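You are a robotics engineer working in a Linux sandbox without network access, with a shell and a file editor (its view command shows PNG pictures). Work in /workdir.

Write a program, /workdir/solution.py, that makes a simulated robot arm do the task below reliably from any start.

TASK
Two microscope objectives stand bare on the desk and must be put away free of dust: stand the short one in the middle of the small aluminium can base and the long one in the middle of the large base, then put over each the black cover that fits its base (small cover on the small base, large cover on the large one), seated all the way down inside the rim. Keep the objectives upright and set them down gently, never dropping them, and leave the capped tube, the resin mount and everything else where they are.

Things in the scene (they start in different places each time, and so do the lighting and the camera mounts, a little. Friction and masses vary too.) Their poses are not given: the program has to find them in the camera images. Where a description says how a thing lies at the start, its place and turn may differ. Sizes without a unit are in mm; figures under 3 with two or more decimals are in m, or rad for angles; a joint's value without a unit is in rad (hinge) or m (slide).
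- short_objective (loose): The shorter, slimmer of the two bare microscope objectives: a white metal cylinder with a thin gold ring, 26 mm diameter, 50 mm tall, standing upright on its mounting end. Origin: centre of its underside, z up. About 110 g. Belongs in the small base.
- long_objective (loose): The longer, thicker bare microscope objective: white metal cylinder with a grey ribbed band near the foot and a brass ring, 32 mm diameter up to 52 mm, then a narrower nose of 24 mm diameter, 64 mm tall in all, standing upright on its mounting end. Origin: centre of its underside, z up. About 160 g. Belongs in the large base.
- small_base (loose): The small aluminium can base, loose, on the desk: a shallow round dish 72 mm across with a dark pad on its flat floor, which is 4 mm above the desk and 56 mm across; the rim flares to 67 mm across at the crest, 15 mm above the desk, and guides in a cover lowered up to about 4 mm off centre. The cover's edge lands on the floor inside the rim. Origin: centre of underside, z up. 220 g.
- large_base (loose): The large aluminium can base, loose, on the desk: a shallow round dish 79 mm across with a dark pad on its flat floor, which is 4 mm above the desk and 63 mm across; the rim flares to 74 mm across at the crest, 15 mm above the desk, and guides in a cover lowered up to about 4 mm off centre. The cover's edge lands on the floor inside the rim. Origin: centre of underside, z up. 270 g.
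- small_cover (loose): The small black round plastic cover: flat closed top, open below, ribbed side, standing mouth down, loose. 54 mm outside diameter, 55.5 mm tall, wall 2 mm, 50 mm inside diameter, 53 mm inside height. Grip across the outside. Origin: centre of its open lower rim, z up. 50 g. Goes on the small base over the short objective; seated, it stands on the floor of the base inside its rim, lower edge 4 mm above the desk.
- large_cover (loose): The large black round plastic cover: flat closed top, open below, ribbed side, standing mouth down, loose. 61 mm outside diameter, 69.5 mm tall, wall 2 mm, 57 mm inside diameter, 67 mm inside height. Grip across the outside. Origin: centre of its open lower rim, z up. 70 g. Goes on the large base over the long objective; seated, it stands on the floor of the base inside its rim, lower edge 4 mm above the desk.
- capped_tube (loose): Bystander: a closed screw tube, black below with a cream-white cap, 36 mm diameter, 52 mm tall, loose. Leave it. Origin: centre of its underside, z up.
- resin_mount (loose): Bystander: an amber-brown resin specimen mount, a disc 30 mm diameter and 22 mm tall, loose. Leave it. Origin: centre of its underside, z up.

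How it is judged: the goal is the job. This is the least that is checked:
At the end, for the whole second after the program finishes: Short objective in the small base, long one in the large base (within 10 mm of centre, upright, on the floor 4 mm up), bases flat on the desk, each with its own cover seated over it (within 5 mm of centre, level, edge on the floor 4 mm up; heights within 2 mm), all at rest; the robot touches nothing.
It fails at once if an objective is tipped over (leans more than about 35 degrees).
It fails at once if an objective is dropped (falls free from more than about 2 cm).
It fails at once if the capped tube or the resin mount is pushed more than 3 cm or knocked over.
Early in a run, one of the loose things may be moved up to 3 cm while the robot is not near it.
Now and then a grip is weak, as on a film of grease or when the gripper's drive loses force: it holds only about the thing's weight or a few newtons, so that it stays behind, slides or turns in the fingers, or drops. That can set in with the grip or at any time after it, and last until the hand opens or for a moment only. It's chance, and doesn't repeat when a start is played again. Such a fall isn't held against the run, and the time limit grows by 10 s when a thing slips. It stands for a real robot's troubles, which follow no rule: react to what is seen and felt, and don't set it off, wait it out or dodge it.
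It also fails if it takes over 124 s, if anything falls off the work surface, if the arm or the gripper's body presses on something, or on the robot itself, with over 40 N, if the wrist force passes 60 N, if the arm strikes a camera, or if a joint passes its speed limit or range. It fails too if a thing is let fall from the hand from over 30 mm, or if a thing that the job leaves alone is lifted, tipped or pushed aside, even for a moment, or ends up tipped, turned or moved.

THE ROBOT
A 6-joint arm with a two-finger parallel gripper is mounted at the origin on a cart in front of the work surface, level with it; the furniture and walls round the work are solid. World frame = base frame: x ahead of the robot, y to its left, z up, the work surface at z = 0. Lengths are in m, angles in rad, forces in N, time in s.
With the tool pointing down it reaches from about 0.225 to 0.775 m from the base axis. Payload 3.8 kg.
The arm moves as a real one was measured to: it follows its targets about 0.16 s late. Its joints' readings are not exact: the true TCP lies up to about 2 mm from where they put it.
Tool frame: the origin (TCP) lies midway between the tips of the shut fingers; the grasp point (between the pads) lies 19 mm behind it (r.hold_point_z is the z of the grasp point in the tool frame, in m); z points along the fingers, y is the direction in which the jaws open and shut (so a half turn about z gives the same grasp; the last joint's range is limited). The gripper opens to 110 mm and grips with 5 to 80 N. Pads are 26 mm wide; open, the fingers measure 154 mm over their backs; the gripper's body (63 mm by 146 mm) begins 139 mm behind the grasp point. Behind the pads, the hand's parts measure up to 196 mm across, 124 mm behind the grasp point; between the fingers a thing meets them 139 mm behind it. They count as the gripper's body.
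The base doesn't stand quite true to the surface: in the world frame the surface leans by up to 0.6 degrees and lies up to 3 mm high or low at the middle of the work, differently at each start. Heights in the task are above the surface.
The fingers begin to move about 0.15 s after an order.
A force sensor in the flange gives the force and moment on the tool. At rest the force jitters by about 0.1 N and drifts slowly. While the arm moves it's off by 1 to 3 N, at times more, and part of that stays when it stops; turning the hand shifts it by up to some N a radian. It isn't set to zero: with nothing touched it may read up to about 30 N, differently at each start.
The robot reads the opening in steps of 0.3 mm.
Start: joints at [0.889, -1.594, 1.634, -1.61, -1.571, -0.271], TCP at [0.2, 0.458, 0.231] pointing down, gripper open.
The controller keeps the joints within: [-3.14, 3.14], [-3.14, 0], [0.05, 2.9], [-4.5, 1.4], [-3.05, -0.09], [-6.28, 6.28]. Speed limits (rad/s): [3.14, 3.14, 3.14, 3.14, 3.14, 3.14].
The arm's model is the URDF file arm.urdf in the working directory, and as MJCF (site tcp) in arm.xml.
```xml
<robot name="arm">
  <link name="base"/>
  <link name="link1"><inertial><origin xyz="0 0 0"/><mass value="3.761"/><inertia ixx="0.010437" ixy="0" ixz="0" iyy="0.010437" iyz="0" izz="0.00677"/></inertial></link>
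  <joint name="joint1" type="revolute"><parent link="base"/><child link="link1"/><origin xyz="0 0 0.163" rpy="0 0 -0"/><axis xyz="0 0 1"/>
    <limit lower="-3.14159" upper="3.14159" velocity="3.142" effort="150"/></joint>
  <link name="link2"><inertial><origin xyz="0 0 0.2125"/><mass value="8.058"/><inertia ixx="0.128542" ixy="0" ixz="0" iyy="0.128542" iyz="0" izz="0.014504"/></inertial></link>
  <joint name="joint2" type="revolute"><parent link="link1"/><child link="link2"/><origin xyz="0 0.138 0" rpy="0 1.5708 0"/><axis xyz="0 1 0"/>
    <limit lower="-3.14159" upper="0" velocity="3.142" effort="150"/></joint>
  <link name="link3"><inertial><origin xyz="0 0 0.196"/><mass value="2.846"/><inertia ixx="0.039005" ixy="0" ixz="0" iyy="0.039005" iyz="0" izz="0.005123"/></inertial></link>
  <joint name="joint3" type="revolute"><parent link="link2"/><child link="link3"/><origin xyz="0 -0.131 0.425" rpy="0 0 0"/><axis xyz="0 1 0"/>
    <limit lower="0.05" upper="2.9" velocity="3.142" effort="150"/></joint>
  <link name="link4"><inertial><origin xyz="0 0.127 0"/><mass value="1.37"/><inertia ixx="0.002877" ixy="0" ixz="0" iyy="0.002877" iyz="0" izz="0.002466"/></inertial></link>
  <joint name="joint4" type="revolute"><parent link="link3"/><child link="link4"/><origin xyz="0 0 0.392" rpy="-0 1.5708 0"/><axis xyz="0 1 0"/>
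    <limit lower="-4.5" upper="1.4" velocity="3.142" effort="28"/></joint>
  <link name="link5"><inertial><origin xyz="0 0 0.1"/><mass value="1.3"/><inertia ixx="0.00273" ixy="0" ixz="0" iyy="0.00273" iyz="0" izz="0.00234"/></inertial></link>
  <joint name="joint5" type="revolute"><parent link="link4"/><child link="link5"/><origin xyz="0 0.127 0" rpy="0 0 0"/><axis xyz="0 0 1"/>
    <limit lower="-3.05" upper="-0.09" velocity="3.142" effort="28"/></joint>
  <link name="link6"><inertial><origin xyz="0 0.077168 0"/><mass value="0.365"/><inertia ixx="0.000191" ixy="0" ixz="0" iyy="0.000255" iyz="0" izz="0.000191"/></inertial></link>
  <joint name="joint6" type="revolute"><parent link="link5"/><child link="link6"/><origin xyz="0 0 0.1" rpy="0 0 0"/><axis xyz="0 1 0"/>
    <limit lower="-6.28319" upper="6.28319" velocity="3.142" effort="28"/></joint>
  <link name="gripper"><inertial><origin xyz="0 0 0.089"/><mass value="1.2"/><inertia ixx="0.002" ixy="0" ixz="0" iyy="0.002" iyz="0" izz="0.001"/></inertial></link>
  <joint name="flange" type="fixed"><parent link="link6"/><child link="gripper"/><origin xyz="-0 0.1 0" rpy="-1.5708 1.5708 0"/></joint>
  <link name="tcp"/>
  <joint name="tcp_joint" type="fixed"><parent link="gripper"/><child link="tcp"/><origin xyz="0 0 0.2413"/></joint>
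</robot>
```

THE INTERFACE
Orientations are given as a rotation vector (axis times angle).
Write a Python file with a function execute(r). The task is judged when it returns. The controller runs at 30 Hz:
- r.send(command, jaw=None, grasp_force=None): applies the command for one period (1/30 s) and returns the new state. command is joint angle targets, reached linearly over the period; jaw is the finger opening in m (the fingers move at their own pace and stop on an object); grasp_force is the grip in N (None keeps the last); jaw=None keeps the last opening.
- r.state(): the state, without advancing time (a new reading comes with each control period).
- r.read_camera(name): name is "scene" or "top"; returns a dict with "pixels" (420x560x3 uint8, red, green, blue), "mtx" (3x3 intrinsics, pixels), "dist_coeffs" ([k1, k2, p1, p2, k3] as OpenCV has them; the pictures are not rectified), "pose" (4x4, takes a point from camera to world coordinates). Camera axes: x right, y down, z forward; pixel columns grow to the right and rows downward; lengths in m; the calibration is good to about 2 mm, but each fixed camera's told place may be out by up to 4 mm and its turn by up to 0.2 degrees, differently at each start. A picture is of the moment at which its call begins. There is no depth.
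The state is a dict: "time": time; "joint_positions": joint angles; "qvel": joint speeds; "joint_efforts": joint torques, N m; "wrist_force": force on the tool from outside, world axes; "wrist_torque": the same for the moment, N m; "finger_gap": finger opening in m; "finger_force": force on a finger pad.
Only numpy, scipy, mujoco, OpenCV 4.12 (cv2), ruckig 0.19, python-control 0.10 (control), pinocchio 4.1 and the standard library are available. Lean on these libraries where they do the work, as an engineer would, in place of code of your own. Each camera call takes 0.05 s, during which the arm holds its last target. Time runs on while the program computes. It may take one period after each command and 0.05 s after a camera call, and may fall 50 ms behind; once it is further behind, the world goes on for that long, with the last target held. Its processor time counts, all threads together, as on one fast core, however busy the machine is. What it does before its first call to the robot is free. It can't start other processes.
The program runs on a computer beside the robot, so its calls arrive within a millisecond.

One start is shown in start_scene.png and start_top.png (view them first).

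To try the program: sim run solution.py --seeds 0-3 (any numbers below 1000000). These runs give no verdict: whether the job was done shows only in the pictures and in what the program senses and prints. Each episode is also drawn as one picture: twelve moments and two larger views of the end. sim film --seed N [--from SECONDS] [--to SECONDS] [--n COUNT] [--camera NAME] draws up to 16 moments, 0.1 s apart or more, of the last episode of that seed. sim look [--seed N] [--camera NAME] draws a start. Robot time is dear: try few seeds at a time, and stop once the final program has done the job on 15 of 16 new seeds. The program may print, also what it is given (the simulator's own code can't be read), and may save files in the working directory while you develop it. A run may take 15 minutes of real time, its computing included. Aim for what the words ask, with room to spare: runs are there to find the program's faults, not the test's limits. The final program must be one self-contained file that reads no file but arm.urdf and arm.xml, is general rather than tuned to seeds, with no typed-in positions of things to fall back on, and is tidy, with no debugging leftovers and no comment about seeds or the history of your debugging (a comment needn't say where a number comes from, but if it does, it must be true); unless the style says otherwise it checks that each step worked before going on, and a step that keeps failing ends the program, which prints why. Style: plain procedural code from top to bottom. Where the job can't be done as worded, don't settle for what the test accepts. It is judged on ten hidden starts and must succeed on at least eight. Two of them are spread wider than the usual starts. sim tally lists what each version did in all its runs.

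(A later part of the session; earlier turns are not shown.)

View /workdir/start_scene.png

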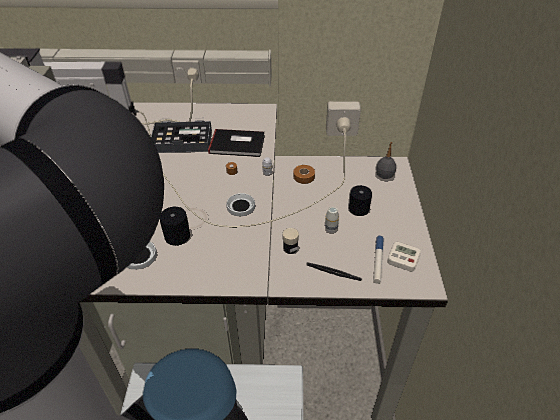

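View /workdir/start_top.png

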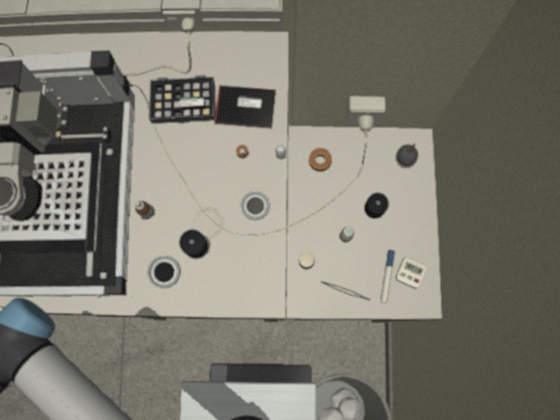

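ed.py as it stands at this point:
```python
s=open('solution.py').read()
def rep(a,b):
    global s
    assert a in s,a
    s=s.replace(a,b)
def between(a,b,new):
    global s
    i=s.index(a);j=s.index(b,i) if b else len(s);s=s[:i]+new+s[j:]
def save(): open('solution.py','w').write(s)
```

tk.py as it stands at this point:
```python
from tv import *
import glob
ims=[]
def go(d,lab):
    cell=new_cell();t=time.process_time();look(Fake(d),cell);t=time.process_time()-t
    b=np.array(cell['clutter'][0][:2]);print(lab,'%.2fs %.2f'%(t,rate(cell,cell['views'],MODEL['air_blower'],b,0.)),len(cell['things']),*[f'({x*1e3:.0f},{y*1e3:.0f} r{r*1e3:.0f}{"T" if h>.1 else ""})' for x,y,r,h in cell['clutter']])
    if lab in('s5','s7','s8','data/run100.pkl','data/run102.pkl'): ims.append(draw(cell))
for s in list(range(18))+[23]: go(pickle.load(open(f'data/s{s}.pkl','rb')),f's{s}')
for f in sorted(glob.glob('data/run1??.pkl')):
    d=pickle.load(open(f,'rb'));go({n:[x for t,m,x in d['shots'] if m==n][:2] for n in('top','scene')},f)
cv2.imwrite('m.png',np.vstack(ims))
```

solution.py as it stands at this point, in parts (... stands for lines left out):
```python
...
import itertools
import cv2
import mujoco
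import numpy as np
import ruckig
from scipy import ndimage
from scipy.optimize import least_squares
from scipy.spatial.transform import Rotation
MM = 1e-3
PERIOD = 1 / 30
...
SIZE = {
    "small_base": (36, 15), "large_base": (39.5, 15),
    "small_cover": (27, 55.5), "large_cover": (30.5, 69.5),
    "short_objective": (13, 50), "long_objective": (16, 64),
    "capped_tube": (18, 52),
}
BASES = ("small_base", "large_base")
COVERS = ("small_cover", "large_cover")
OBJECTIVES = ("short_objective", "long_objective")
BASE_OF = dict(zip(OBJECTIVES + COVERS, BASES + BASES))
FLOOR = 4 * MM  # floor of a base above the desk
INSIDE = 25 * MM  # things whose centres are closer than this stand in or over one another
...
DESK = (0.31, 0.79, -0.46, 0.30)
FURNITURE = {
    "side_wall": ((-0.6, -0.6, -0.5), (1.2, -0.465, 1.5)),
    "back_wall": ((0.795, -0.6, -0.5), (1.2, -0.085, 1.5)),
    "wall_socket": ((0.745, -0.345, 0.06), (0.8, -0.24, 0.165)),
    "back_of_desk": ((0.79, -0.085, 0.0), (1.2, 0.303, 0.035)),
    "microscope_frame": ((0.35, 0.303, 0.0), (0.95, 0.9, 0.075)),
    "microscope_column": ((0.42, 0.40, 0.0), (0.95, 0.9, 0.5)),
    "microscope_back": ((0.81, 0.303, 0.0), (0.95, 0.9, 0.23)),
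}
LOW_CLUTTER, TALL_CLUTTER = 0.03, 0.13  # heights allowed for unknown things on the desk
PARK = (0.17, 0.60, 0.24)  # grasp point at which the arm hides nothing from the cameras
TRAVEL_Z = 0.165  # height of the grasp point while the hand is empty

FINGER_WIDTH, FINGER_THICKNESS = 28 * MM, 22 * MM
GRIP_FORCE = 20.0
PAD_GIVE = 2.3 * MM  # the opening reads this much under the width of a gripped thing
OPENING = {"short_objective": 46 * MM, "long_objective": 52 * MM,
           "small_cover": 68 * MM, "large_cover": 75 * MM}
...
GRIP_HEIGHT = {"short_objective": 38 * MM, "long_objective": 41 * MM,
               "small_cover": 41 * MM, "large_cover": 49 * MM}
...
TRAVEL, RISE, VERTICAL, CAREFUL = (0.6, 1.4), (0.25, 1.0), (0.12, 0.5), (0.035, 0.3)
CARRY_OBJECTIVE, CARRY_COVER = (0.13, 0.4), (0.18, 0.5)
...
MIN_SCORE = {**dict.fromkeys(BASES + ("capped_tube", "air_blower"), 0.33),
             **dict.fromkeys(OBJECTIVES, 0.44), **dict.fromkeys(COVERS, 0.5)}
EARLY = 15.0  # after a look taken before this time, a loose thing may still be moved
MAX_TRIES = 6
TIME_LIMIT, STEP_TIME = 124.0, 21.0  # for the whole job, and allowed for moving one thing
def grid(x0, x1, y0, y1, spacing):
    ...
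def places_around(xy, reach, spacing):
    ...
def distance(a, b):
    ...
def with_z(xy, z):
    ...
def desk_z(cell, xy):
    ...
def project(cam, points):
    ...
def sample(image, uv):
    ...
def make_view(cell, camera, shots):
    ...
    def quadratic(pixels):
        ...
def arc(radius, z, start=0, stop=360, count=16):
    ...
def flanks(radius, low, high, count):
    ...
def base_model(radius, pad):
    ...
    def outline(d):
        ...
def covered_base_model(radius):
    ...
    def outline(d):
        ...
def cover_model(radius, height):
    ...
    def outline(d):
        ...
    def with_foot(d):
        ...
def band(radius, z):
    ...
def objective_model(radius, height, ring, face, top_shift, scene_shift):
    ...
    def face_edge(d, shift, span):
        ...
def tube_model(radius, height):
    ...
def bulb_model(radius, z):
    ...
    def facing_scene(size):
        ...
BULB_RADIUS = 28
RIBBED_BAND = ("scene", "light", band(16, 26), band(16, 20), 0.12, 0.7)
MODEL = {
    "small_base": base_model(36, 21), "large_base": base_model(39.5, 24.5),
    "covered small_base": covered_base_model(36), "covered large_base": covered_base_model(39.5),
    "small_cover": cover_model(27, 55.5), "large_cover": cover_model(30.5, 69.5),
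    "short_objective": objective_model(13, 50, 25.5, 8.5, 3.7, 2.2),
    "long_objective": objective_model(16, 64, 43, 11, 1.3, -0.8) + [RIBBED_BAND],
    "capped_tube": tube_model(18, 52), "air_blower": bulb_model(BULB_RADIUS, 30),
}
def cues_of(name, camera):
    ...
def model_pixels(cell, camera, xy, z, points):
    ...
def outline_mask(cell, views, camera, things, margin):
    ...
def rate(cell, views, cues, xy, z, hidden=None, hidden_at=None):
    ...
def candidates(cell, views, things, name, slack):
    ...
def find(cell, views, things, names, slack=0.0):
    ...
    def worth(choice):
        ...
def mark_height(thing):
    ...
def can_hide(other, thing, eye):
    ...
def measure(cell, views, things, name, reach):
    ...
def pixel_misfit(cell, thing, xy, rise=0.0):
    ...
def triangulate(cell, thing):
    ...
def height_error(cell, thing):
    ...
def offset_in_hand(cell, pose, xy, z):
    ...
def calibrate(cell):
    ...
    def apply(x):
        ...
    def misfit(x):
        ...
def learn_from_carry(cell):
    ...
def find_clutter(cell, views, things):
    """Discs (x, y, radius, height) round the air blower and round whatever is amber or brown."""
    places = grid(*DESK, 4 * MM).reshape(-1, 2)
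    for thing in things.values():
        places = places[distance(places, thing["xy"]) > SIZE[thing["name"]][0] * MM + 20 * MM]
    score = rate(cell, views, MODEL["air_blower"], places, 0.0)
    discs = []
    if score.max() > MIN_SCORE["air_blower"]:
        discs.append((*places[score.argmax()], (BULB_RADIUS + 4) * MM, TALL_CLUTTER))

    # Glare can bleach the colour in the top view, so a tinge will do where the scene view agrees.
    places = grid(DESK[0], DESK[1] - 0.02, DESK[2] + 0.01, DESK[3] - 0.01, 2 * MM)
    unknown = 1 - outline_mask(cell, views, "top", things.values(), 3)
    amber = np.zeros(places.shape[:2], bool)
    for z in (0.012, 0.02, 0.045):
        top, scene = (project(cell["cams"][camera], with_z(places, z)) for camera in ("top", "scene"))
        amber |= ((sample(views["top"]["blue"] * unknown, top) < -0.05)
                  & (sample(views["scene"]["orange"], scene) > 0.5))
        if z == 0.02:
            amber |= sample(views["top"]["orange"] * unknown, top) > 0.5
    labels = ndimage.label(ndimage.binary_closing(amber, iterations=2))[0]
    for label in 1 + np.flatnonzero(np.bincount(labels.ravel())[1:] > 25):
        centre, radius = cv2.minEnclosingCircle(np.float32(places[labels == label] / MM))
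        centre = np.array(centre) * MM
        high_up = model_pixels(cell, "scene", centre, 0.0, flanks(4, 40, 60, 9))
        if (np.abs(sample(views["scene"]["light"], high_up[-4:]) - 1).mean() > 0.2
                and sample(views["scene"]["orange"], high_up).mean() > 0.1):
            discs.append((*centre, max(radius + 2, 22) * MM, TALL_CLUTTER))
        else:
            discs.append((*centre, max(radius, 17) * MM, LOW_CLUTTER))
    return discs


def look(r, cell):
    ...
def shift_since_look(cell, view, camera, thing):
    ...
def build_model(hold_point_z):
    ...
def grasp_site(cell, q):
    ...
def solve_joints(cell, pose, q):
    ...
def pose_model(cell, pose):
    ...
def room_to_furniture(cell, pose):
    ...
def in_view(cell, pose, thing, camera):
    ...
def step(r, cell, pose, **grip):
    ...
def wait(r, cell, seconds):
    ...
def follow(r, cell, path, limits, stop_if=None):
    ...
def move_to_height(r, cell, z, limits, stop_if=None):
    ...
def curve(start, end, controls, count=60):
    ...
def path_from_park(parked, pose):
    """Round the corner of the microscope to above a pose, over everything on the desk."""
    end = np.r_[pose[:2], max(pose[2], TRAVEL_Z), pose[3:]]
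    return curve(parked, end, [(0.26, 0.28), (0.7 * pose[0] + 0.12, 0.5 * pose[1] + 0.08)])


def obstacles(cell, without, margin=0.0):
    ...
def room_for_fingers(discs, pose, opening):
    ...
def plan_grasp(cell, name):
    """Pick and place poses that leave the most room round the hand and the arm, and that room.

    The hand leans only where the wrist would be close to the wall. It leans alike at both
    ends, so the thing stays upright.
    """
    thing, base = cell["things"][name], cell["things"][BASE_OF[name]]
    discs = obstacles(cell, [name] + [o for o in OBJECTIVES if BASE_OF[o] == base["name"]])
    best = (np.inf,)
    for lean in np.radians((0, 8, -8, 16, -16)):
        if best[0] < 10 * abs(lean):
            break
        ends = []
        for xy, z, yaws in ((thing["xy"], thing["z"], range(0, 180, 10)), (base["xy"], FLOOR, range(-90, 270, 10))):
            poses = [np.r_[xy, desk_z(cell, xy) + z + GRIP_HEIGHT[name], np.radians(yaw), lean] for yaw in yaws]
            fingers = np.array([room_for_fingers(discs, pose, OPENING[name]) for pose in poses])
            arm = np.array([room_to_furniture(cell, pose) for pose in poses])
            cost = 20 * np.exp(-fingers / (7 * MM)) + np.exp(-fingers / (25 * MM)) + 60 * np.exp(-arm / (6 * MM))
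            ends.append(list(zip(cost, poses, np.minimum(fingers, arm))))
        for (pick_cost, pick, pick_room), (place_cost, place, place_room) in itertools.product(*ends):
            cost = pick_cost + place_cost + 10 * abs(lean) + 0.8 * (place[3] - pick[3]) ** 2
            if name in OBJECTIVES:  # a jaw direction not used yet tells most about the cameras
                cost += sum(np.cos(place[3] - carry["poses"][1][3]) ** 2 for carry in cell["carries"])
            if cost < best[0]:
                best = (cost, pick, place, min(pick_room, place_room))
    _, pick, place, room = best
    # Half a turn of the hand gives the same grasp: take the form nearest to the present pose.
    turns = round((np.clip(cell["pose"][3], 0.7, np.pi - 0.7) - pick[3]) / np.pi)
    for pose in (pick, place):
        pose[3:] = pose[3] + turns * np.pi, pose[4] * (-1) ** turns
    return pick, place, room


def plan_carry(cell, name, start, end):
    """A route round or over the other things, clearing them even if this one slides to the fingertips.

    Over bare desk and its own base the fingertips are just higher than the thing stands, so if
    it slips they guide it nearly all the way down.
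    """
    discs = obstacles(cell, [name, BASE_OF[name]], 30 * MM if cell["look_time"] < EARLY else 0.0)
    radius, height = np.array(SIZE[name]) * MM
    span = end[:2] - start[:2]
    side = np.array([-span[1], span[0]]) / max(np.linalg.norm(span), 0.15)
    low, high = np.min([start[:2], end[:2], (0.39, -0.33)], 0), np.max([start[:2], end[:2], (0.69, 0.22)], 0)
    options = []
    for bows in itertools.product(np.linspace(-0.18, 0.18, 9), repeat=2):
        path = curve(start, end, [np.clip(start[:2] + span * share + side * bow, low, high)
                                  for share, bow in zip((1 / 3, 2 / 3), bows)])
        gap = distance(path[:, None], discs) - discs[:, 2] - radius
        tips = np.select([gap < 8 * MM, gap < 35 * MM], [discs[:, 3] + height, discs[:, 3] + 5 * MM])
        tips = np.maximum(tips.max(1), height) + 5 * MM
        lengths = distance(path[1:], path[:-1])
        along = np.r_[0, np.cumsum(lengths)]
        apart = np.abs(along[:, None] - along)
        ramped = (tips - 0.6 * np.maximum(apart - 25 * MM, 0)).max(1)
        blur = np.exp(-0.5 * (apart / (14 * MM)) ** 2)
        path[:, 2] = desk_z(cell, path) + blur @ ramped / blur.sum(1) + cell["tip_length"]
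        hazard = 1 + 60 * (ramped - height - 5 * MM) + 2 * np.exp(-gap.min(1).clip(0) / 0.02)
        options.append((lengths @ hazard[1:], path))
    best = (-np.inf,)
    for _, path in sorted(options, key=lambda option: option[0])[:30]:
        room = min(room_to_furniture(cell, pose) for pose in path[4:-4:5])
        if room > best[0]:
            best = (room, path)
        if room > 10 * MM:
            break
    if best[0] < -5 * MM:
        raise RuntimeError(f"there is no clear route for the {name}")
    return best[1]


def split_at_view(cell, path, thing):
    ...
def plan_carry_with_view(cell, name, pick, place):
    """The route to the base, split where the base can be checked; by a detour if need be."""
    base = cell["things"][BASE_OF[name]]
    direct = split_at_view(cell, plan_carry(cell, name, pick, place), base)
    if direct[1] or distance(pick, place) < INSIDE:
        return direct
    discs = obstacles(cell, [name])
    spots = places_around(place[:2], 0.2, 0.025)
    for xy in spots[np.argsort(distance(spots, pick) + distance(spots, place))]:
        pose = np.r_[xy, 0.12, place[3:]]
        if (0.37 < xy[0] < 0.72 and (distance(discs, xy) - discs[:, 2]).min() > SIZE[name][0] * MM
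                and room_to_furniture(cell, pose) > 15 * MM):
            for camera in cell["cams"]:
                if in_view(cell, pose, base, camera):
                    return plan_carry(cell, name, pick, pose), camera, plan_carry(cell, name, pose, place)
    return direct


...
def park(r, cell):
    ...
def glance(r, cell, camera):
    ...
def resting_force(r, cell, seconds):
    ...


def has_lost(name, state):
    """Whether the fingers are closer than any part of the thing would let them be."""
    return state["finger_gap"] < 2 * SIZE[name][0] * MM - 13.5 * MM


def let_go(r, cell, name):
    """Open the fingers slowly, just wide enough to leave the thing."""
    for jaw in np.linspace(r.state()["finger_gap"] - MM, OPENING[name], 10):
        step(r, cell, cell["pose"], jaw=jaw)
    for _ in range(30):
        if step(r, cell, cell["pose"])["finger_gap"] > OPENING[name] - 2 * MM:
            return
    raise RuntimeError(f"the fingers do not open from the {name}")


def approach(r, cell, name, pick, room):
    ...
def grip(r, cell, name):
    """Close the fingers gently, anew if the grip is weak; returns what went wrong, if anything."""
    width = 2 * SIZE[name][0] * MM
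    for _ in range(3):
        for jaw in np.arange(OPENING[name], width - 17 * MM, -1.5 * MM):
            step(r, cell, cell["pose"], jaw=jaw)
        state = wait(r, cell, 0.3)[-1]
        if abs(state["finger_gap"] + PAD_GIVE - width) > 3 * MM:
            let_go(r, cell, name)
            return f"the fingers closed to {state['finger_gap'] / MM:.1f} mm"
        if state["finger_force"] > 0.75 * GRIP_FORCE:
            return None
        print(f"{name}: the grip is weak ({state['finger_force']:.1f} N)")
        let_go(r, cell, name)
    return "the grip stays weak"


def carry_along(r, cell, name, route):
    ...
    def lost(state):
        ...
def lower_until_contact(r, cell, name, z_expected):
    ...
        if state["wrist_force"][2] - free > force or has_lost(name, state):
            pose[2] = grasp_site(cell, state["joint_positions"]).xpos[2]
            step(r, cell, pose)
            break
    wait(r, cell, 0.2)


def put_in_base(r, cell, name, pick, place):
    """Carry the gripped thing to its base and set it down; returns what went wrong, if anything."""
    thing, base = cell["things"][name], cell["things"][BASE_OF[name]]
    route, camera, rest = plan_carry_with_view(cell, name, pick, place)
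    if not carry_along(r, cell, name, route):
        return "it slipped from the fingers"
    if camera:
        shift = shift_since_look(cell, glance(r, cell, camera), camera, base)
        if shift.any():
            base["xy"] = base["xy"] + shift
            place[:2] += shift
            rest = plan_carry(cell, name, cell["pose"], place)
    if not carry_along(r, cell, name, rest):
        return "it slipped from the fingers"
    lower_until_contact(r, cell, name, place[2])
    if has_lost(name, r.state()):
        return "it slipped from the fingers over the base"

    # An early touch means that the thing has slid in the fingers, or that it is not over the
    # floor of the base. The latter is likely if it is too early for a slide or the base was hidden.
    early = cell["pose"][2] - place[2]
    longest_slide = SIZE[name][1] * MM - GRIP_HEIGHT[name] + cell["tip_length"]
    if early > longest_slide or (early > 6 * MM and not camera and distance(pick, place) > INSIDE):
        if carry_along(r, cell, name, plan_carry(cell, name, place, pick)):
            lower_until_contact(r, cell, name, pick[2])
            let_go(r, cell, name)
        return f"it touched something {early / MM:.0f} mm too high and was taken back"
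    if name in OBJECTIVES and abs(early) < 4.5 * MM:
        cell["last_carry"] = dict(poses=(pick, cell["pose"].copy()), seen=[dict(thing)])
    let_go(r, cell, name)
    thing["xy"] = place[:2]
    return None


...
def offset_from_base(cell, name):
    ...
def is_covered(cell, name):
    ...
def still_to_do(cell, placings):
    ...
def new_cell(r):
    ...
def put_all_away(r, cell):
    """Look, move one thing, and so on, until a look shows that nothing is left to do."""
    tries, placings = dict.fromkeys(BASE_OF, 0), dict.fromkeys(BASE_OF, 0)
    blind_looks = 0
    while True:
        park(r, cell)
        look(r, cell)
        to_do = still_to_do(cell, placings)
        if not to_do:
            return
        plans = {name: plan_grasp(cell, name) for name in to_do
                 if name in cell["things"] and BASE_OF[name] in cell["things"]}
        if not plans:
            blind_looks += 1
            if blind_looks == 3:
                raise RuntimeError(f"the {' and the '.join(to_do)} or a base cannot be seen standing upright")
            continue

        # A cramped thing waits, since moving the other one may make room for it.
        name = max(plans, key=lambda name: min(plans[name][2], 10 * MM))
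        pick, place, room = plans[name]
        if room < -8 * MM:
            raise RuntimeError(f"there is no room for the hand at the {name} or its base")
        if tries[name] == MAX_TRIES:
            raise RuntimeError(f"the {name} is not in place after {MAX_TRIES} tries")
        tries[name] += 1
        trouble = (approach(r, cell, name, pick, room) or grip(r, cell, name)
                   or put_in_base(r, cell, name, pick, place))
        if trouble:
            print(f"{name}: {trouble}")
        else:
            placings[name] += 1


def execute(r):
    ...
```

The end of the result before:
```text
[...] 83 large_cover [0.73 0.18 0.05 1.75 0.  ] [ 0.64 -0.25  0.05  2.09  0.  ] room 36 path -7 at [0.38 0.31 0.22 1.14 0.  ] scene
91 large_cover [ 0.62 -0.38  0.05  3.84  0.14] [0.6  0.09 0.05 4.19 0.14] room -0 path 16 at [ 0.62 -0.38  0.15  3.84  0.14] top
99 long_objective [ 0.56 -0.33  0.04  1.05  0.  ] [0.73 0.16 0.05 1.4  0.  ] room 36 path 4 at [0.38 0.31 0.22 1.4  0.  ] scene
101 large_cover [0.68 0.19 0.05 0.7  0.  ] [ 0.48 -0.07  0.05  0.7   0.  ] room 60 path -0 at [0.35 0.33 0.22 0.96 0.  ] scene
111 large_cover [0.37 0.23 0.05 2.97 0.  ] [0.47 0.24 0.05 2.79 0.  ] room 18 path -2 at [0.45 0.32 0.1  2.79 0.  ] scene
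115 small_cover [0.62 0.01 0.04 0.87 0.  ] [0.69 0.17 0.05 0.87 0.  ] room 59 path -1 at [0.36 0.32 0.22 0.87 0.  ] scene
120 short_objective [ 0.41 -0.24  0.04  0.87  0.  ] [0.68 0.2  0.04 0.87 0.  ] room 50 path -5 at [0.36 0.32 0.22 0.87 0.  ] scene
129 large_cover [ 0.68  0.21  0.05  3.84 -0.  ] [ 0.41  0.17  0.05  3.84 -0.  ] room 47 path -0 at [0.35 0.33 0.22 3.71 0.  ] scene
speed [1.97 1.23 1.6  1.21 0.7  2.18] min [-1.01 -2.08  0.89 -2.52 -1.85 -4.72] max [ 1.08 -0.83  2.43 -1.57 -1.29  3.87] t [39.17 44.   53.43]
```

```bash
cd /workdir; python3 - <<'E'
from ed import *
rep('[(0.26, 0.28), (0.7 * pose[0] + 0.12, 0.5 * pose[1] + 0.08)]','[(0.24, 0.24), (0.45 * pose[0] + 0.22, 0.4 * pose[1] + 0.03)]')
between('        high_up = model_pixels','            discs.append((*centre, max(radius + 2','''        high_up = model_pixels(cell, "scene", centre, 0.0, flanks(5, 40, 60, 9))
        filled = np.abs(sample(views["scene"]["light"], high_up[-4:]) - 1).mean() > 0.15
        by_other = (sample(known, high_up[-4:]).mean() > 0.4
                    and sample(views["scene"]["orange"], high_up).mean() < 0.1)
        if filled and not by_other:
''')
rep('''    for label in 1 + np''','''    known = outline_mask(cell, views, "scene", things.values(), 2)
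    for label in 1 + np''')
rep('''    spots = places_around(place[:2], 0.2, 0.025)
''','''    spots = grid(*CARRY_AREA, 0.025).reshape(-1, 2)
''')
rep('''        if (0.37 < xy[0] < 0.72 and (distance''','''        if ((distance''')
rep('''    low, high = np.min([start[:2], end[:2], (0.39, -0.33)], 0), np.max([start[:2], end[:2], (0.69, 0.22)], 0)
''','''    low = np.min([start[:2], end[:2], CARRY_AREA[::2]], 0)
    high = np.max([start[:2], end[:2], CARRY_AREA[1::2]], 0)
''')
rep('''LOW_CLUTTER, TALL''','''CARRY_AREA = (0.39, 0.69, -0.33, 0.22)  # routes keep to this, away from the edges and walls
LOW_CLUTTER, TALL''')
rep('(0, 8, -8, 16, -16)','(0, 6, -6, 11, -11, 16, -16)')
save()
E
python3 tk.py | grep -c '(5[56].,2[67]. r..T)';python3 tk.py | grep -o 'T' | wc -l; python3 stress.py; awk 'length>115' solution.py; python3 -m pyflakes solution.py
```

```text
27
56
53 short_objective [ 0.5   0.28  0.04  3.14 -0.28] [ 0.53 -0.39  0.04  5.59 -0.28] room -9 path 8 at [ 0.5   0.28  0.04  3.14 -0.28] scene
speed [2.01 1.38 1.84 1.34 0.7  2.32] min [-1.01 -2.1   0.89 -2.52 -1.85 -4.72] max [ 1.08 -0.83  2.47 -1.56 -1.29  3.87] t [39.57 44.13 53.73]
        for xy, z, yaws in ((thing["xy"], thing["z"], range(0, 180, 10)), (base["xy"], FLOOR, range(-90, 270, 10))):
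```

```bash
cd /workdir; python3 - <<'E'
from ed import *
rep('''        for xy, z, yaws in ((thing["xy"], thing["z"], range(0, 180, 10)), (base["xy"], FLOOR, range(-90, 270, 10))):
            poses = [np.r_[xy, desk_z(cell, xy) + z + GRIP_HEIGHT[name], np.radians(yaw), lean] for yaw in yaws]
''','''        for xy, z, yaws in ((thing["xy"], thing["z"], range(0, 180, 10)),
                            (base["xy"], FLOOR, range(-90, 270, 10))):
            height = desk_z(cell, xy) + z + GRIP_HEIGHT[name]
            poses = [np.r_[xy, height, np.radians(yaw), lean] for yaw in yaws]
''')
rep('''            cost = 20 * np.exp(-fingers / (7 * MM)) + np.exp(-fingers / (25 * MM)) + 60 * np.exp(-arm / (6 * MM))
''','''            cost = (20 * np.exp(-fingers / (7 * MM)) + np.exp(-fingers / (25 * MM))
                    + 60 * np.exp(-arm / (6 * MM)))
''')
rep('def put_in_base(r, cell, name, pick, place):','def put_in_base(r, cell, name, pick, place, legs):')
rep('route, camera, rest = plan_carry_with_view(cell, name, pick, place)','route, camera, rest = legs')
rep('''        tries[name] += 1
''','''        tries[name] += 1
        legs = plan_carry_with_view(cell, name, pick, place)
''')
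rep('put_in_base(r, cell, name, pick, place))','put_in_base(r, cell, name, pick, place, legs))')
rep('''    blind_looks = 0
    while True:
        park(r, cell)
        look(r, cell)
''','''    blind_looks, name = 0, None
    while True:
        park(r, cell)
        look(r, cell)
        if offset_from_base(cell, name) < INSIDE:
            print(f"{name}: {offset_from_base(cell, name) / MM:.1f} mm from the middle of its base")
''')
rep('''    let_go(r, cell, name)
    thing["xy"] = place[:2]
''','''    if early > 4.5 * MM:
        print(f"{name}: it touched down {early / MM:.0f} mm early, having slid in the fingers")
    let_go(r, cell, name)
    thing["xy"] = place[:2]
''')
rep('''                raise RuntimeError(f"the {' and the '.join(to_do)} or a base cannot be seen standing upright")
''','''                raise RuntimeError(f"the {to_do[0]} or its base cannot be seen standing upright")
''')
rep('''    if name in OBJECTIVES and abs(early) < 4.5 * MM:
        cell["last_carry"] = dict(poses=(pick, cell["pose"].copy()), seen=[dict(thing)])
    if early > 4.5 * MM:
        print(f"{name}: it touched down {early / MM:.0f} mm early, having slid in the fingers")
''','''    if abs(early) > 4.5 * MM:
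        print(f"{name}: it came down {early / MM:+.0f} mm off the expected height and may have slid")
    elif name in OBJECTIVES:
        cell["last_carry"] = dict(poses=(pick, cell["pose"].copy()), seen=[dict(thing)])
''')
save()
E
python3 -m pyflakes solution.py; sed -n '/^def find_clutter/,/^def shift_since/p;/^def plan_carry(/,$p' solution.py; sim run solution.py --seeds 200-207 | sed 's/(forces smoothed.*limit)//' | tee final1.txt
```

```text
def find_clutter(cell, views, things):
    """Discs (x, y, radius, height) round the air blower and round whatever is amber or brown."""
    places = grid(*DESK, 4 * MM).reshape(-1, 2)
    for thing in things.values():
        places = places[distance(places, thing["xy"]) > SIZE[thing["name"]][0] * MM + 20 * MM]
    score = rate(cell, views, MODEL["air_blower"], places, 0.0)
    discs = []
    if score.max() > MIN_SCORE["air_blower"]:
        discs.append((*places[score.argmax()], (BULB_RADIUS + 4) * MM, TALL_CLUTTER))

    # Glare can bleach the colour in the top view, so a tinge will do where the scene view agrees.
    places = grid(DESK[0], DESK[1] - 0.02, DESK[2] + 0.01, DESK[3] - 0.01, 2 * MM)
    unknown = 1 - outline_mask(cell, views, "top", things.values(), 3)
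    amber = np.zeros(places.shape[:2], bool)
    for z in (0.012, 0.02, 0.045):
        top, scene = (project(cell["cams"][camera], with_z(places, z)) for camera in ("top", "scene"))
        amber |= ((sample(views["top"]["blue"] * unknown, top) < -0.05)
                  & (sample(views["scene"]["orange"], scene) > 0.5))
        if z == 0.02:
            amber |= sample(views["top"]["orange"] * unknown, top) > 0.5
    labels = ndimage.label(ndimage.binary_closing(amber, iterations=2))[0]
    known = outline_mask(cell, views, "scene", things.values(), 2)
    for label in 1 + np.flatnonzero(np.bincount(labels.ravel())[1:] > 25):
        centre, radius = cv2.minEnclosingCircle(np.float32(places[labels == label] / MM))
        centre = np.array(centre) * MM
        high_up = model_pixels(cell, "scene", centre, 0.0, flanks(5, 40, 60, 9))
        filled = np.abs(sample(views["scene"]["light"], high_up[-4:]) - 1).mean() > 0.15
        by_other = (sample(known, high_up[-4:]).mean() > 0.4
                    and sample(views["scene"]["orange"], high_up).mean() < 0.1)
        if filled and not by_other:
            discs.append((*centre, max(radius + 2, 22) * MM, TALL_CLUTTER))
        else:
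            discs.append((*centre, max(radius, 17) * MM, LOW_CLUTTER))
    return discs


def look(r, cell):
    """Find everything with both cameras; the arm must be parked."""
    for _ in range(3):  # again if anything moves meanwhile
        shots = [r.read_camera(camera) for camera in ("top", "scene", "scene", "top")]
        if cv2.blur(cv2.absdiff(shots[0]["pixels"], shots[3]["pixels"]), (3, 3)).max() < 30:
            break
    views = {"top": make_view(cell, "top", shots[::3]), "scene": make_view(cell, "scene", shots[1:3])}
    first = not cell["landmarks"]
    slack = 21 * MM if first else 0.0
    known_bases = {name: cell["things"][name] for name in BASES if name in cell["things"]}
    things = find(cell, views, known_bases, COVERS, slack)
    covered = {name: dict(base, covered=True) for name, base in known_bases.items()
               if any(distance(cover["xy"], base["xy"]) < INSIDE for cover in things.values())}
    things.update(covered)
    things.update(find(cell, views, things, [name for name in BASES if name not in covered], slack))
    for reach in (slack, 7 * MM) if first else ():
        for name in things:
            measure(cell, views, things, name, reach)
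        cell["landmarks"] = [dict(thing) for thing in things.values()]
        calibrate(cell)
    things.update(find(cell, views, things, ["capped_tube"]))
    things.update(find(cell, views, things, [name for name in OBJECTIVES if BASE_OF[name] not in covered]))
    for name, thing in things.items():
        measure(cell, views, things, name, 8 * MM if name in covered else 5 * MM)
        triangulate(cell, thing)
    cell.update(things=things, views=views, clutter=find_clutter(cell, views, things),
                look_time=r.state()["time"])
    learn_from_carry(cell)


def shift_since_look(cell, view, camera, thing):
def plan_carry(cell, name, start, end):
    """A route round or over the other things, clearing them even if this one slides to the fingertips.

    Over bare desk and its own base the fingertips are just higher than the thing stands, so if
    it slips they guide it nearly all the way down.
    """
    discs = obstacles(cell, [name, BASE_OF[name]], 30 * MM if cell["look_time"] < EARLY else 0.0)
    radius, height = np.array(SIZE[name]) * MM
    span = end[:2] - start[:2]
    side = np.array([-span[1], span[0]]) / max(np.linalg.norm(span), 0.15)
    low = np.min([start[:2], end[:2], CARRY_AREA[::2]], 0)
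    high = np.max([start[:2], end[:2], CARRY_AREA[1::2]], 0)
    options = []
    for bows in itertools.product(np.linspace(-0.18, 0.18, 9), repeat=2):
        path = curve(start, end, [np.clip(start[:2] + span * share + side * bow, low, high)
                                  for share, bow in zip((1 / 3, 2 / 3), bows)])
        gap = distance(path[:, None], discs) - discs[:, 2] - radius
        tips = np.select([gap < 8 * MM, gap < 35 * MM], [discs[:, 3] + height, discs[:, 3] + 5 * MM])
        tips = np.maximum(tips.max(1), height) + 5 * MM
        lengths = distance(path[1:], path[:-1])
        along = np.r_[0, np.cumsum(lengths)]
        apart = np.abs(along[:, None] - along)
        ramped = (tips - 0.6 * np.maximum(apart - 25 * MM, 0)).max(1)
        blur = np.exp(-0.5 * (apart / (14 * MM)) ** 2)
        path[:, 2] = desk_z(cell, path) + blur @ ramped / blur.sum(1) + cell["tip_length"]
        hazard = 1 + 60 * (ramped - height - 5 * MM) + 2 * np.exp(-gap.min(1).clip(0) / 0.02)
        options.append((lengths @ hazard[1:], path))
    best = (-np.inf,)
    for _, path in sorted(options, key=lambda option: option[0])[:30]:
        room = min(room_to_furniture(cell, pose) for pose in path[4:-4:5])
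        if room > best[0]:
            best = (room, path)
        if room > 10 * MM:
            break
    if best[0] < -5 * MM:
        raise RuntimeError(f"there is no clear route for the {name}")
    return best[1]


def split_at_view(cell, path, thing):
    """The path up to the last pose at which a camera sees the thing, that camera, and the rest."""
    for i in range(len(path) - 1, -1, -2):
        for camera in cell["cams"]:
            if in_view(cell, path[i], thing, camera):
                return path[:i + 1], camera, path[i:]
    return path, None, path[-1:]


def plan_carry_with_view(cell, name, pick, place):
    """The route to the base, split where the base can be checked; by a detour if need be."""
    base = cell["things"][BASE_OF[name]]
    direct = split_at_view(cell, plan_carry(cell, name, pick, place), base)
    if direct[1] or distance(pick, place) < INSIDE:
        return direct
    discs = obstacles(cell, [name])
    spots = grid(*CARRY_AREA, 0.025).reshape(-1, 2)
    for xy in spots[np.argsort(distance(spots, pick) + distance(spots, place))]:
        pose = np.r_[xy, 0.12, place[3:]]
        if ((distance(discs, xy) - discs[:, 2]).min() > SIZE[name][0] * MM
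                and room_to_furniture(cell, pose) > 15 * MM):
            for camera in cell["cams"]:
                if in_view(cell, pose, base, camera):
                    return plan_carry(cell, name, pick, pose), camera, plan_carry(cell, name, pose, place)
    return direct


# ---------------------------------------------------------------- picking and placing

def park(r, cell):
    """Rise from wherever the hand is and go out of both cameras' view."""
    if cell["pose"][2] < TRAVEL_Z:
        move_to_height(r, cell, TRAVEL_Z, RISE)
    parked = np.r_[PARK, cell["pose"][3], 0.0]
    if cell["pose"][1] > DESK[3] + 0.1:
        follow(r, cell, np.array([cell["pose"], parked]), TRAVEL)
    else:
        follow(r, cell, path_from_park(parked, cell["pose"])[::-1], TRAVEL)
    wait(r, cell, 0.15)


def glance(r, cell, camera):
    wait(r, cell, 0.2)
    return make_view(cell, camera, [r.read_camera(camera)])


def resting_force(r, cell, seconds):
    """The upward force that the sensor reads with nothing touched."""
    return np.mean([state["wrist_force"][2] for state in wait(r, cell, seconds)[-4:]])


def has_lost(name, state):
    """Whether the fingers are closer than any part of the thing would let them be."""
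    return state["finger_gap"] < 2 * SIZE[name][0] * MM - 13.5 * MM


def let_go(r, cell, name):
    """Open the fingers slowly, just wide enough to leave the thing."""
    for jaw in np.linspace(r.state()["finger_gap"] - MM, OPENING[name], 10):
        step(r, cell, cell["pose"], jaw=jaw)
    for _ in range(30):
        if step(r, cell, cell["pose"])["finger_gap"] > OPENING[name] - 2 * MM:
            return
    raise RuntimeError(f"the fingers do not open from the {name}")


def approach(r, cell, name, pick, room):
    """Bring the open fingers round the thing; returns what went wrong, if anything."""
    thing = cell["things"][name]
    step(r, cell, cell["pose"], jaw=OPENING[name], grasp_force=GRIP_FORCE)
    path, camera, rest = split_at_view(cell, path_from_park(cell["pose"], pick), thing)
    follow(r, cell, path, TRAVEL)
    if camera and not cell.pop("looked_twice", False):  # a second full look outranks a glance
        view = glance(r, cell, camera)
        for other in cell["things"].values():
            if (distance(other["xy"], pick) < 0.11 and other["name"] not in BASES
                    and in_view(cell, cell["pose"], other, camera)
                    and shift_since_look(cell, view, camera, other).any()):
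                cell["looked_twice"] = True
                return f"the {other['name']} is no longer where it was seen"
    follow(r, cell, rest, TRAVEL)
    free = resting_force(r, cell, 0.2)
    if not move_to_height(r, cell, pick[2], VERTICAL if room > 5 * MM else CAREFUL,
                          lambda state: state["wrist_force"][2] - free > 8.0):
        return "the fingers met something on the way down"
    return None


def grip(r, cell, name):
    """Close the fingers gently, anew if the grip is weak; returns what went wrong, if anything."""
    width = 2 * SIZE[name][0] * MM
    for _ in range(3):
        for jaw in np.arange(OPENING[name], width - 17 * MM, -1.5 * MM):
            step(r, cell, cell["pose"], jaw=jaw)
        state = wait(r, cell, 0.3)[-1]
        if abs(state["finger_gap"] + PAD_GIVE - width) > 3 * MM:
            let_go(r, cell, name)
            return f"the fingers closed to {state['finger_gap'] / MM:.1f} mm"
        if state["finger_force"] > 0.75 * GRIP_FORCE:
            return None
        print(f"{name}: the grip is weak ({state['finger_force']:.1f} N)")
        let_go(r, cell, name)
    return "the grip stays weak"


def carry_along(r, cell, name, route):
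    """Lift the thing to the start of the route and follow it; False if it is lost."""
    def lost(state):
        return has_lost(name, state)

    if abs(route[0, 2] - cell["pose"][2]) > 0.1 * MM:
        if not move_to_height(r, cell, route[0, 2], VERTICAL, lost) or lost(wait(r, cell, 0.25)[-1]):
            return False
    return follow(r, cell, route, CARRY_COVER if name in COVERS else CARRY_OBJECTIVE, lost)


def lower_until_contact(r, cell, name, z_expected):
    """Go down, slowly at the end, until something bears the thing or it must be down."""
    slow_zone, force = (12 * MM, 7.0) if name in COVERS else (4 * MM, 4.0)
    free = resting_force(r, cell, 0.3)
    pose, speed = cell["pose"].copy(), 0.0
    while pose[2] > z_expected - 5 * MM:
        speed = min(speed + 0.3 * PERIOD, 0.045, 0.007 + 5 * max(pose[2] - z_expected - slow_zone, 0))
        pose[2] -= speed * PERIOD
        state = step(r, cell, pose)
        if state["wrist_force"][2] - free > force or has_lost(name, state):
            pose[2] = grasp_site(cell, state["joint_positions"]).xpos[2]
            step(r, cell, pose)
            break
    wait(r, cell, 0.2)


def put_in_base(r, cell, name, pick, place, legs):
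    """Carry the gripped thing to its base and set it down; returns what went wrong, if anything."""
    thing, base = cell["things"][name], cell["things"][BASE_OF[name]]
    route, camera, rest = legs
    if not carry_along(r, cell, name, route):
        return "it slipped from the fingers"
    if camera:
        shift = shift_since_look(cell, glance(r, cell, camera), camera, base)
        if shift.any():
            base["xy"] = base["xy"] + shift
            place[:2] += shift
            rest = plan_carry(cell, name, cell["pose"], place)
    if not carry_along(r, cell, name, rest):
        return "it slipped from the fingers"
    lower_until_contact(r, cell, name, place[2])
    if has_lost(name, r.state()):
        return "it slipped from the fingers over the base"

    # An early touch means that the thing has slid in the fingers, or that it is not over the
    # floor of the base. The latter is likely if it is too early for a slide or the base was hidden.
    early = cell["pose"][2] - place[2]
    longest_slide = SIZE[name][1] * MM - GRIP_HEIGHT[name] + cell["tip_length"]
    if early > longest_slide or (early > 6 * MM and not camera and distance(pick, place) > INSIDE):
        if carry_along(r, cell, name, plan_carry(cell, name, place, pick)):
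            lower_until_contact(r, cell, name, pick[2])
            let_go(r, cell, name)
        return f"it touched something {early / MM:.0f} mm too high and was taken back"
    if abs(early) > 4.5 * MM:
        print(f"{name}: it came down {early / MM:+.0f} mm off the expected height and may have slid")
    elif name in OBJECTIVES:
        cell["last_carry"] = dict(poses=(pick, cell["pose"].copy()), seen=[dict(thing)])
    let_go(r, cell, name)
    thing["xy"] = place[:2]
    return None


# ---------------------------------------------------------------- the job

def offset_from_base(cell, name):
    things = cell["things"]
    if name not in things or BASE_OF[name] not in things:
        return np.inf
    return distance(things[name]["xy"], things[BASE_OF[name]]["xy"])


def is_covered(cell, name):
    return cell["things"].get(BASE_OF[name], {}).get("covered", False)


def still_to_do(cell, placings):
    """The objectives that are not in the middle of their bases, else the covers not seated.

    A thing that is only a little off is put right just once, and only if time allows.
    """
    unmoved = sum(offset_from_base(cell, name) > INSIDE and not is_covered(cell, name) for name in BASE_OF)
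    has_time = cell["look_time"] + (unmoved + 1) * STEP_TIME < TIME_LIMIT
    tolerance = {name: MM * (1.0 if has_time and placings[name] < 2 else 1.4) for name in BASE_OF}
    objectives = [name for name in OBJECTIVES if not is_covered(cell, name)
                  and offset_from_base(cell, name) > 4.5 * tolerance[name]]
    return objectives or [name for name in COVERS if offset_from_base(cell, name) > 3.3 * tolerance[name]
                          or abs(height_error(cell, cell["things"][name])) > 2.3 * tolerance[name]]


def new_cell(r):
    """All that is known about the arm, the cameras and the things."""
    model = build_model(r.hold_point_z)
    cell = dict(model=model, data=mujoco.MjData(model), tip_length=-r.hold_point_z, told={}, cams={},
                plane=np.zeros(3), things={}, landmarks=[], carries=[], q=r.state()["joint_positions"])
    site = grasp_site(cell, cell["q"])
    cell["pose"] = np.r_[site.xpos, np.arctan2(site.xmat[4], site.xmat[1]), 0.0]
    return cell


def put_all_away(r, cell):
    """Look, move one thing, and so on, until a look shows that nothing is left to do."""
    tries, placings = dict.fromkeys(BASE_OF, 0), dict.fromkeys(BASE_OF, 0)
    blind_looks, name = 0, None
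    while True:
        park(r, cell)
        look(r, cell)
        if offset_from_base(cell, name) < INSIDE:
            print(f"{name}: {offset_from_base(cell, name) / MM:.1f} mm from the middle of its base")
        to_do = still_to_do(cell, placings)
        if not to_do:
            return
        plans = {name: plan_grasp(cell, name) for name in to_do
                 if name in cell["things"] and BASE_OF[name] in cell["things"]}
        if not plans:
            blind_looks += 1
            if blind_looks == 3:
                raise RuntimeError(f"the {to_do[0]} or its base cannot be seen standing upright")
            continue

        # A cramped thing waits, since moving the other one may make room for it.
        name = max(plans, key=lambda name: min(plans[name][2], 10 * MM))
        pick, place, room = plans[name]
        if room < -8 * MM:
            raise RuntimeError(f"there is no room for the hand at the {name} or its base")
        if tries[name] == MAX_TRIES:
            raise RuntimeError(f"the {name} is not in place after {MAX_TRIES} tries")
        tries[name] += 1
        legs = plan_carry_with_view(cell, name, pick, place)
        trouble = (approach(r, cell, name, pick, room) or grip(r, cell, name)
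                   or put_in_base(r, cell, name, pick, place, legs))
        if trouble:
            print(f"{name}: {trouble}")
        else:
            placings[name] += 1


def execute(r):
    cell = new_cell(r)
    try:
        put_all_away(r, cell)
    except RuntimeError as reason:
        print(f"Stopped: {reason}.")
    else:
        print("Both objectives are in their bases and covered.")
seed 200: ran (68.96 s, 3.59 s of it while the program computed)
  peaks : {'wrist_N': 11.24, 'joint_speed': 0.59}
  printed:
    short_objective: 0.9 mm from the middle of its base
    long_objective: 2.6 mm from the middle of its base
    small_cover: 2.0 mm from the middle of its base
    large_cover: 2.1 mm from the middle of its base
    Both objectives are in their bases and covered.
seed 201: ran (72.44 s, 3.57 s of it while the program computed)
  peaks : {'wrist_N': 13.37, 'joint_speed': 0.59}
  printed:
    short_objective: 1.2 mm from the middle of its base
    long_objective: 2.0 mm from the middle of its base
    small_cover: the grip is weak (1.0 N)
    small_cover: 2.4 mm from the middle of its base
    large_cover: 1.6 mm from the middle of its base
    Both objectives are in their bases and covered.
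seed 202: ran (70.65 s, 3.52 s of it while the program computed)
  peaks : {'wrist_N': 11.57, 'joint_speed': 0.6}
  printed:
    short_objective: 1.1 mm from the middle of its base
    long_objective: it came down +5 mm off the expected height and may have slid
    long_objective: 1.1 mm from the middle of its base
    small_cover: 3.0 mm from the middle of its base
    large_cover: it came down -5 mm off the expected height and may have slid
    large_cover: 2.3 mm from the middle of its base
    Both objectives are in their bases and covered.
seed 203: ran (72.82 s, 3.68 s of it while the program computed)
  peaks : {'wrist_N': 12.54, 'joint_speed': 0.62}
  printed:
    short_objective: 4.0 mm from the middle of its base
    long_objective: 2.2 mm from the middle of its base
    small_cover: 0.5 mm from the middle of its base
    large_cover: 0.5 mm from the middle of its base
    Both objectives are in their bases and covered.
seed 204: ran (71.39 s, 3.46 s of it while the program computed)
  peaks : {'wrist_N': 10.1, 'joint_speed': 0.61}
  printed:
    short_objective: 3.9 mm from the middle of its base
    long_objective: 1.2 mm from the middle of its base
    small_cover: 1.1 mm from the middle of its base
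    large_cover: 0.3 mm from the middle of its base
    Both objectives are in their bases and covered.
seed 205: ran (74.23 s, 3.69 s of it while the program computed)
  peaks : {'wrist_N': 9.9, 'joint_speed': 0.58}
  printed:
    short_objective: 1.2 mm from the middle of its base
    long_objective: 1.3 mm from the middle of its base
    small_cover: 1.3 mm from the middle of its base
    large_cover: 3.3 mm from the middle of its base
    Both objectives are in their bases and covered.
seed 206: ran (68.98 s, 3.44 s of it while the program computed)
  peaks : {'wrist_N': 9.5, 'joint_speed': 0.62}
  printed:
    short_objective: 2.3 mm from the middle of its base
    long_objective: 2.1 mm from the middle of its base
    small_cover: 1.2 mm from the middle of its base
    large_cover: 0.6 mm from the middle of its base
    Both objectives are in their bases and covered.
seed 207: ran (73.75 s, 4.28 s of it while the program computed)
  peaks : {'wrist_N': 8.88, 'joint_speed': 0.62}
  printed:
    short_objective: the short_objective is no longer where it was seen
    short_objective: the grip is weak (4.5 N)
    short_objective: 4.3 mm from the middle of its base
    long_objective: 2.4 mm from the middle of its base
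    small_cover: 0.5 mm from the middle of its base
    large_cover: 1.7 mm from the middle of its base
    Both objectives are in their bases and covered.
seed 200 drawn, picture: /workdir/pics/film_77_200.png
seed 201 drawn, picture: /workdir/pics/film_77_201.png
seed 202 drawn, picture: /workdir/pics/film_77_202.png
seed 203 drawn, picture: /workdir/pics/film_77_203.png
seed 204 drawn, picture: /workdir/pics/film_77_204.png
seed 205 drawn, picture: /workdir/pics/film_77_205.png
seed 206 drawn, picture: /workdir/pics/film_77_206.png
seed 207 drawn, picture: /workdir/pics/film_77_207.png
8 run
```

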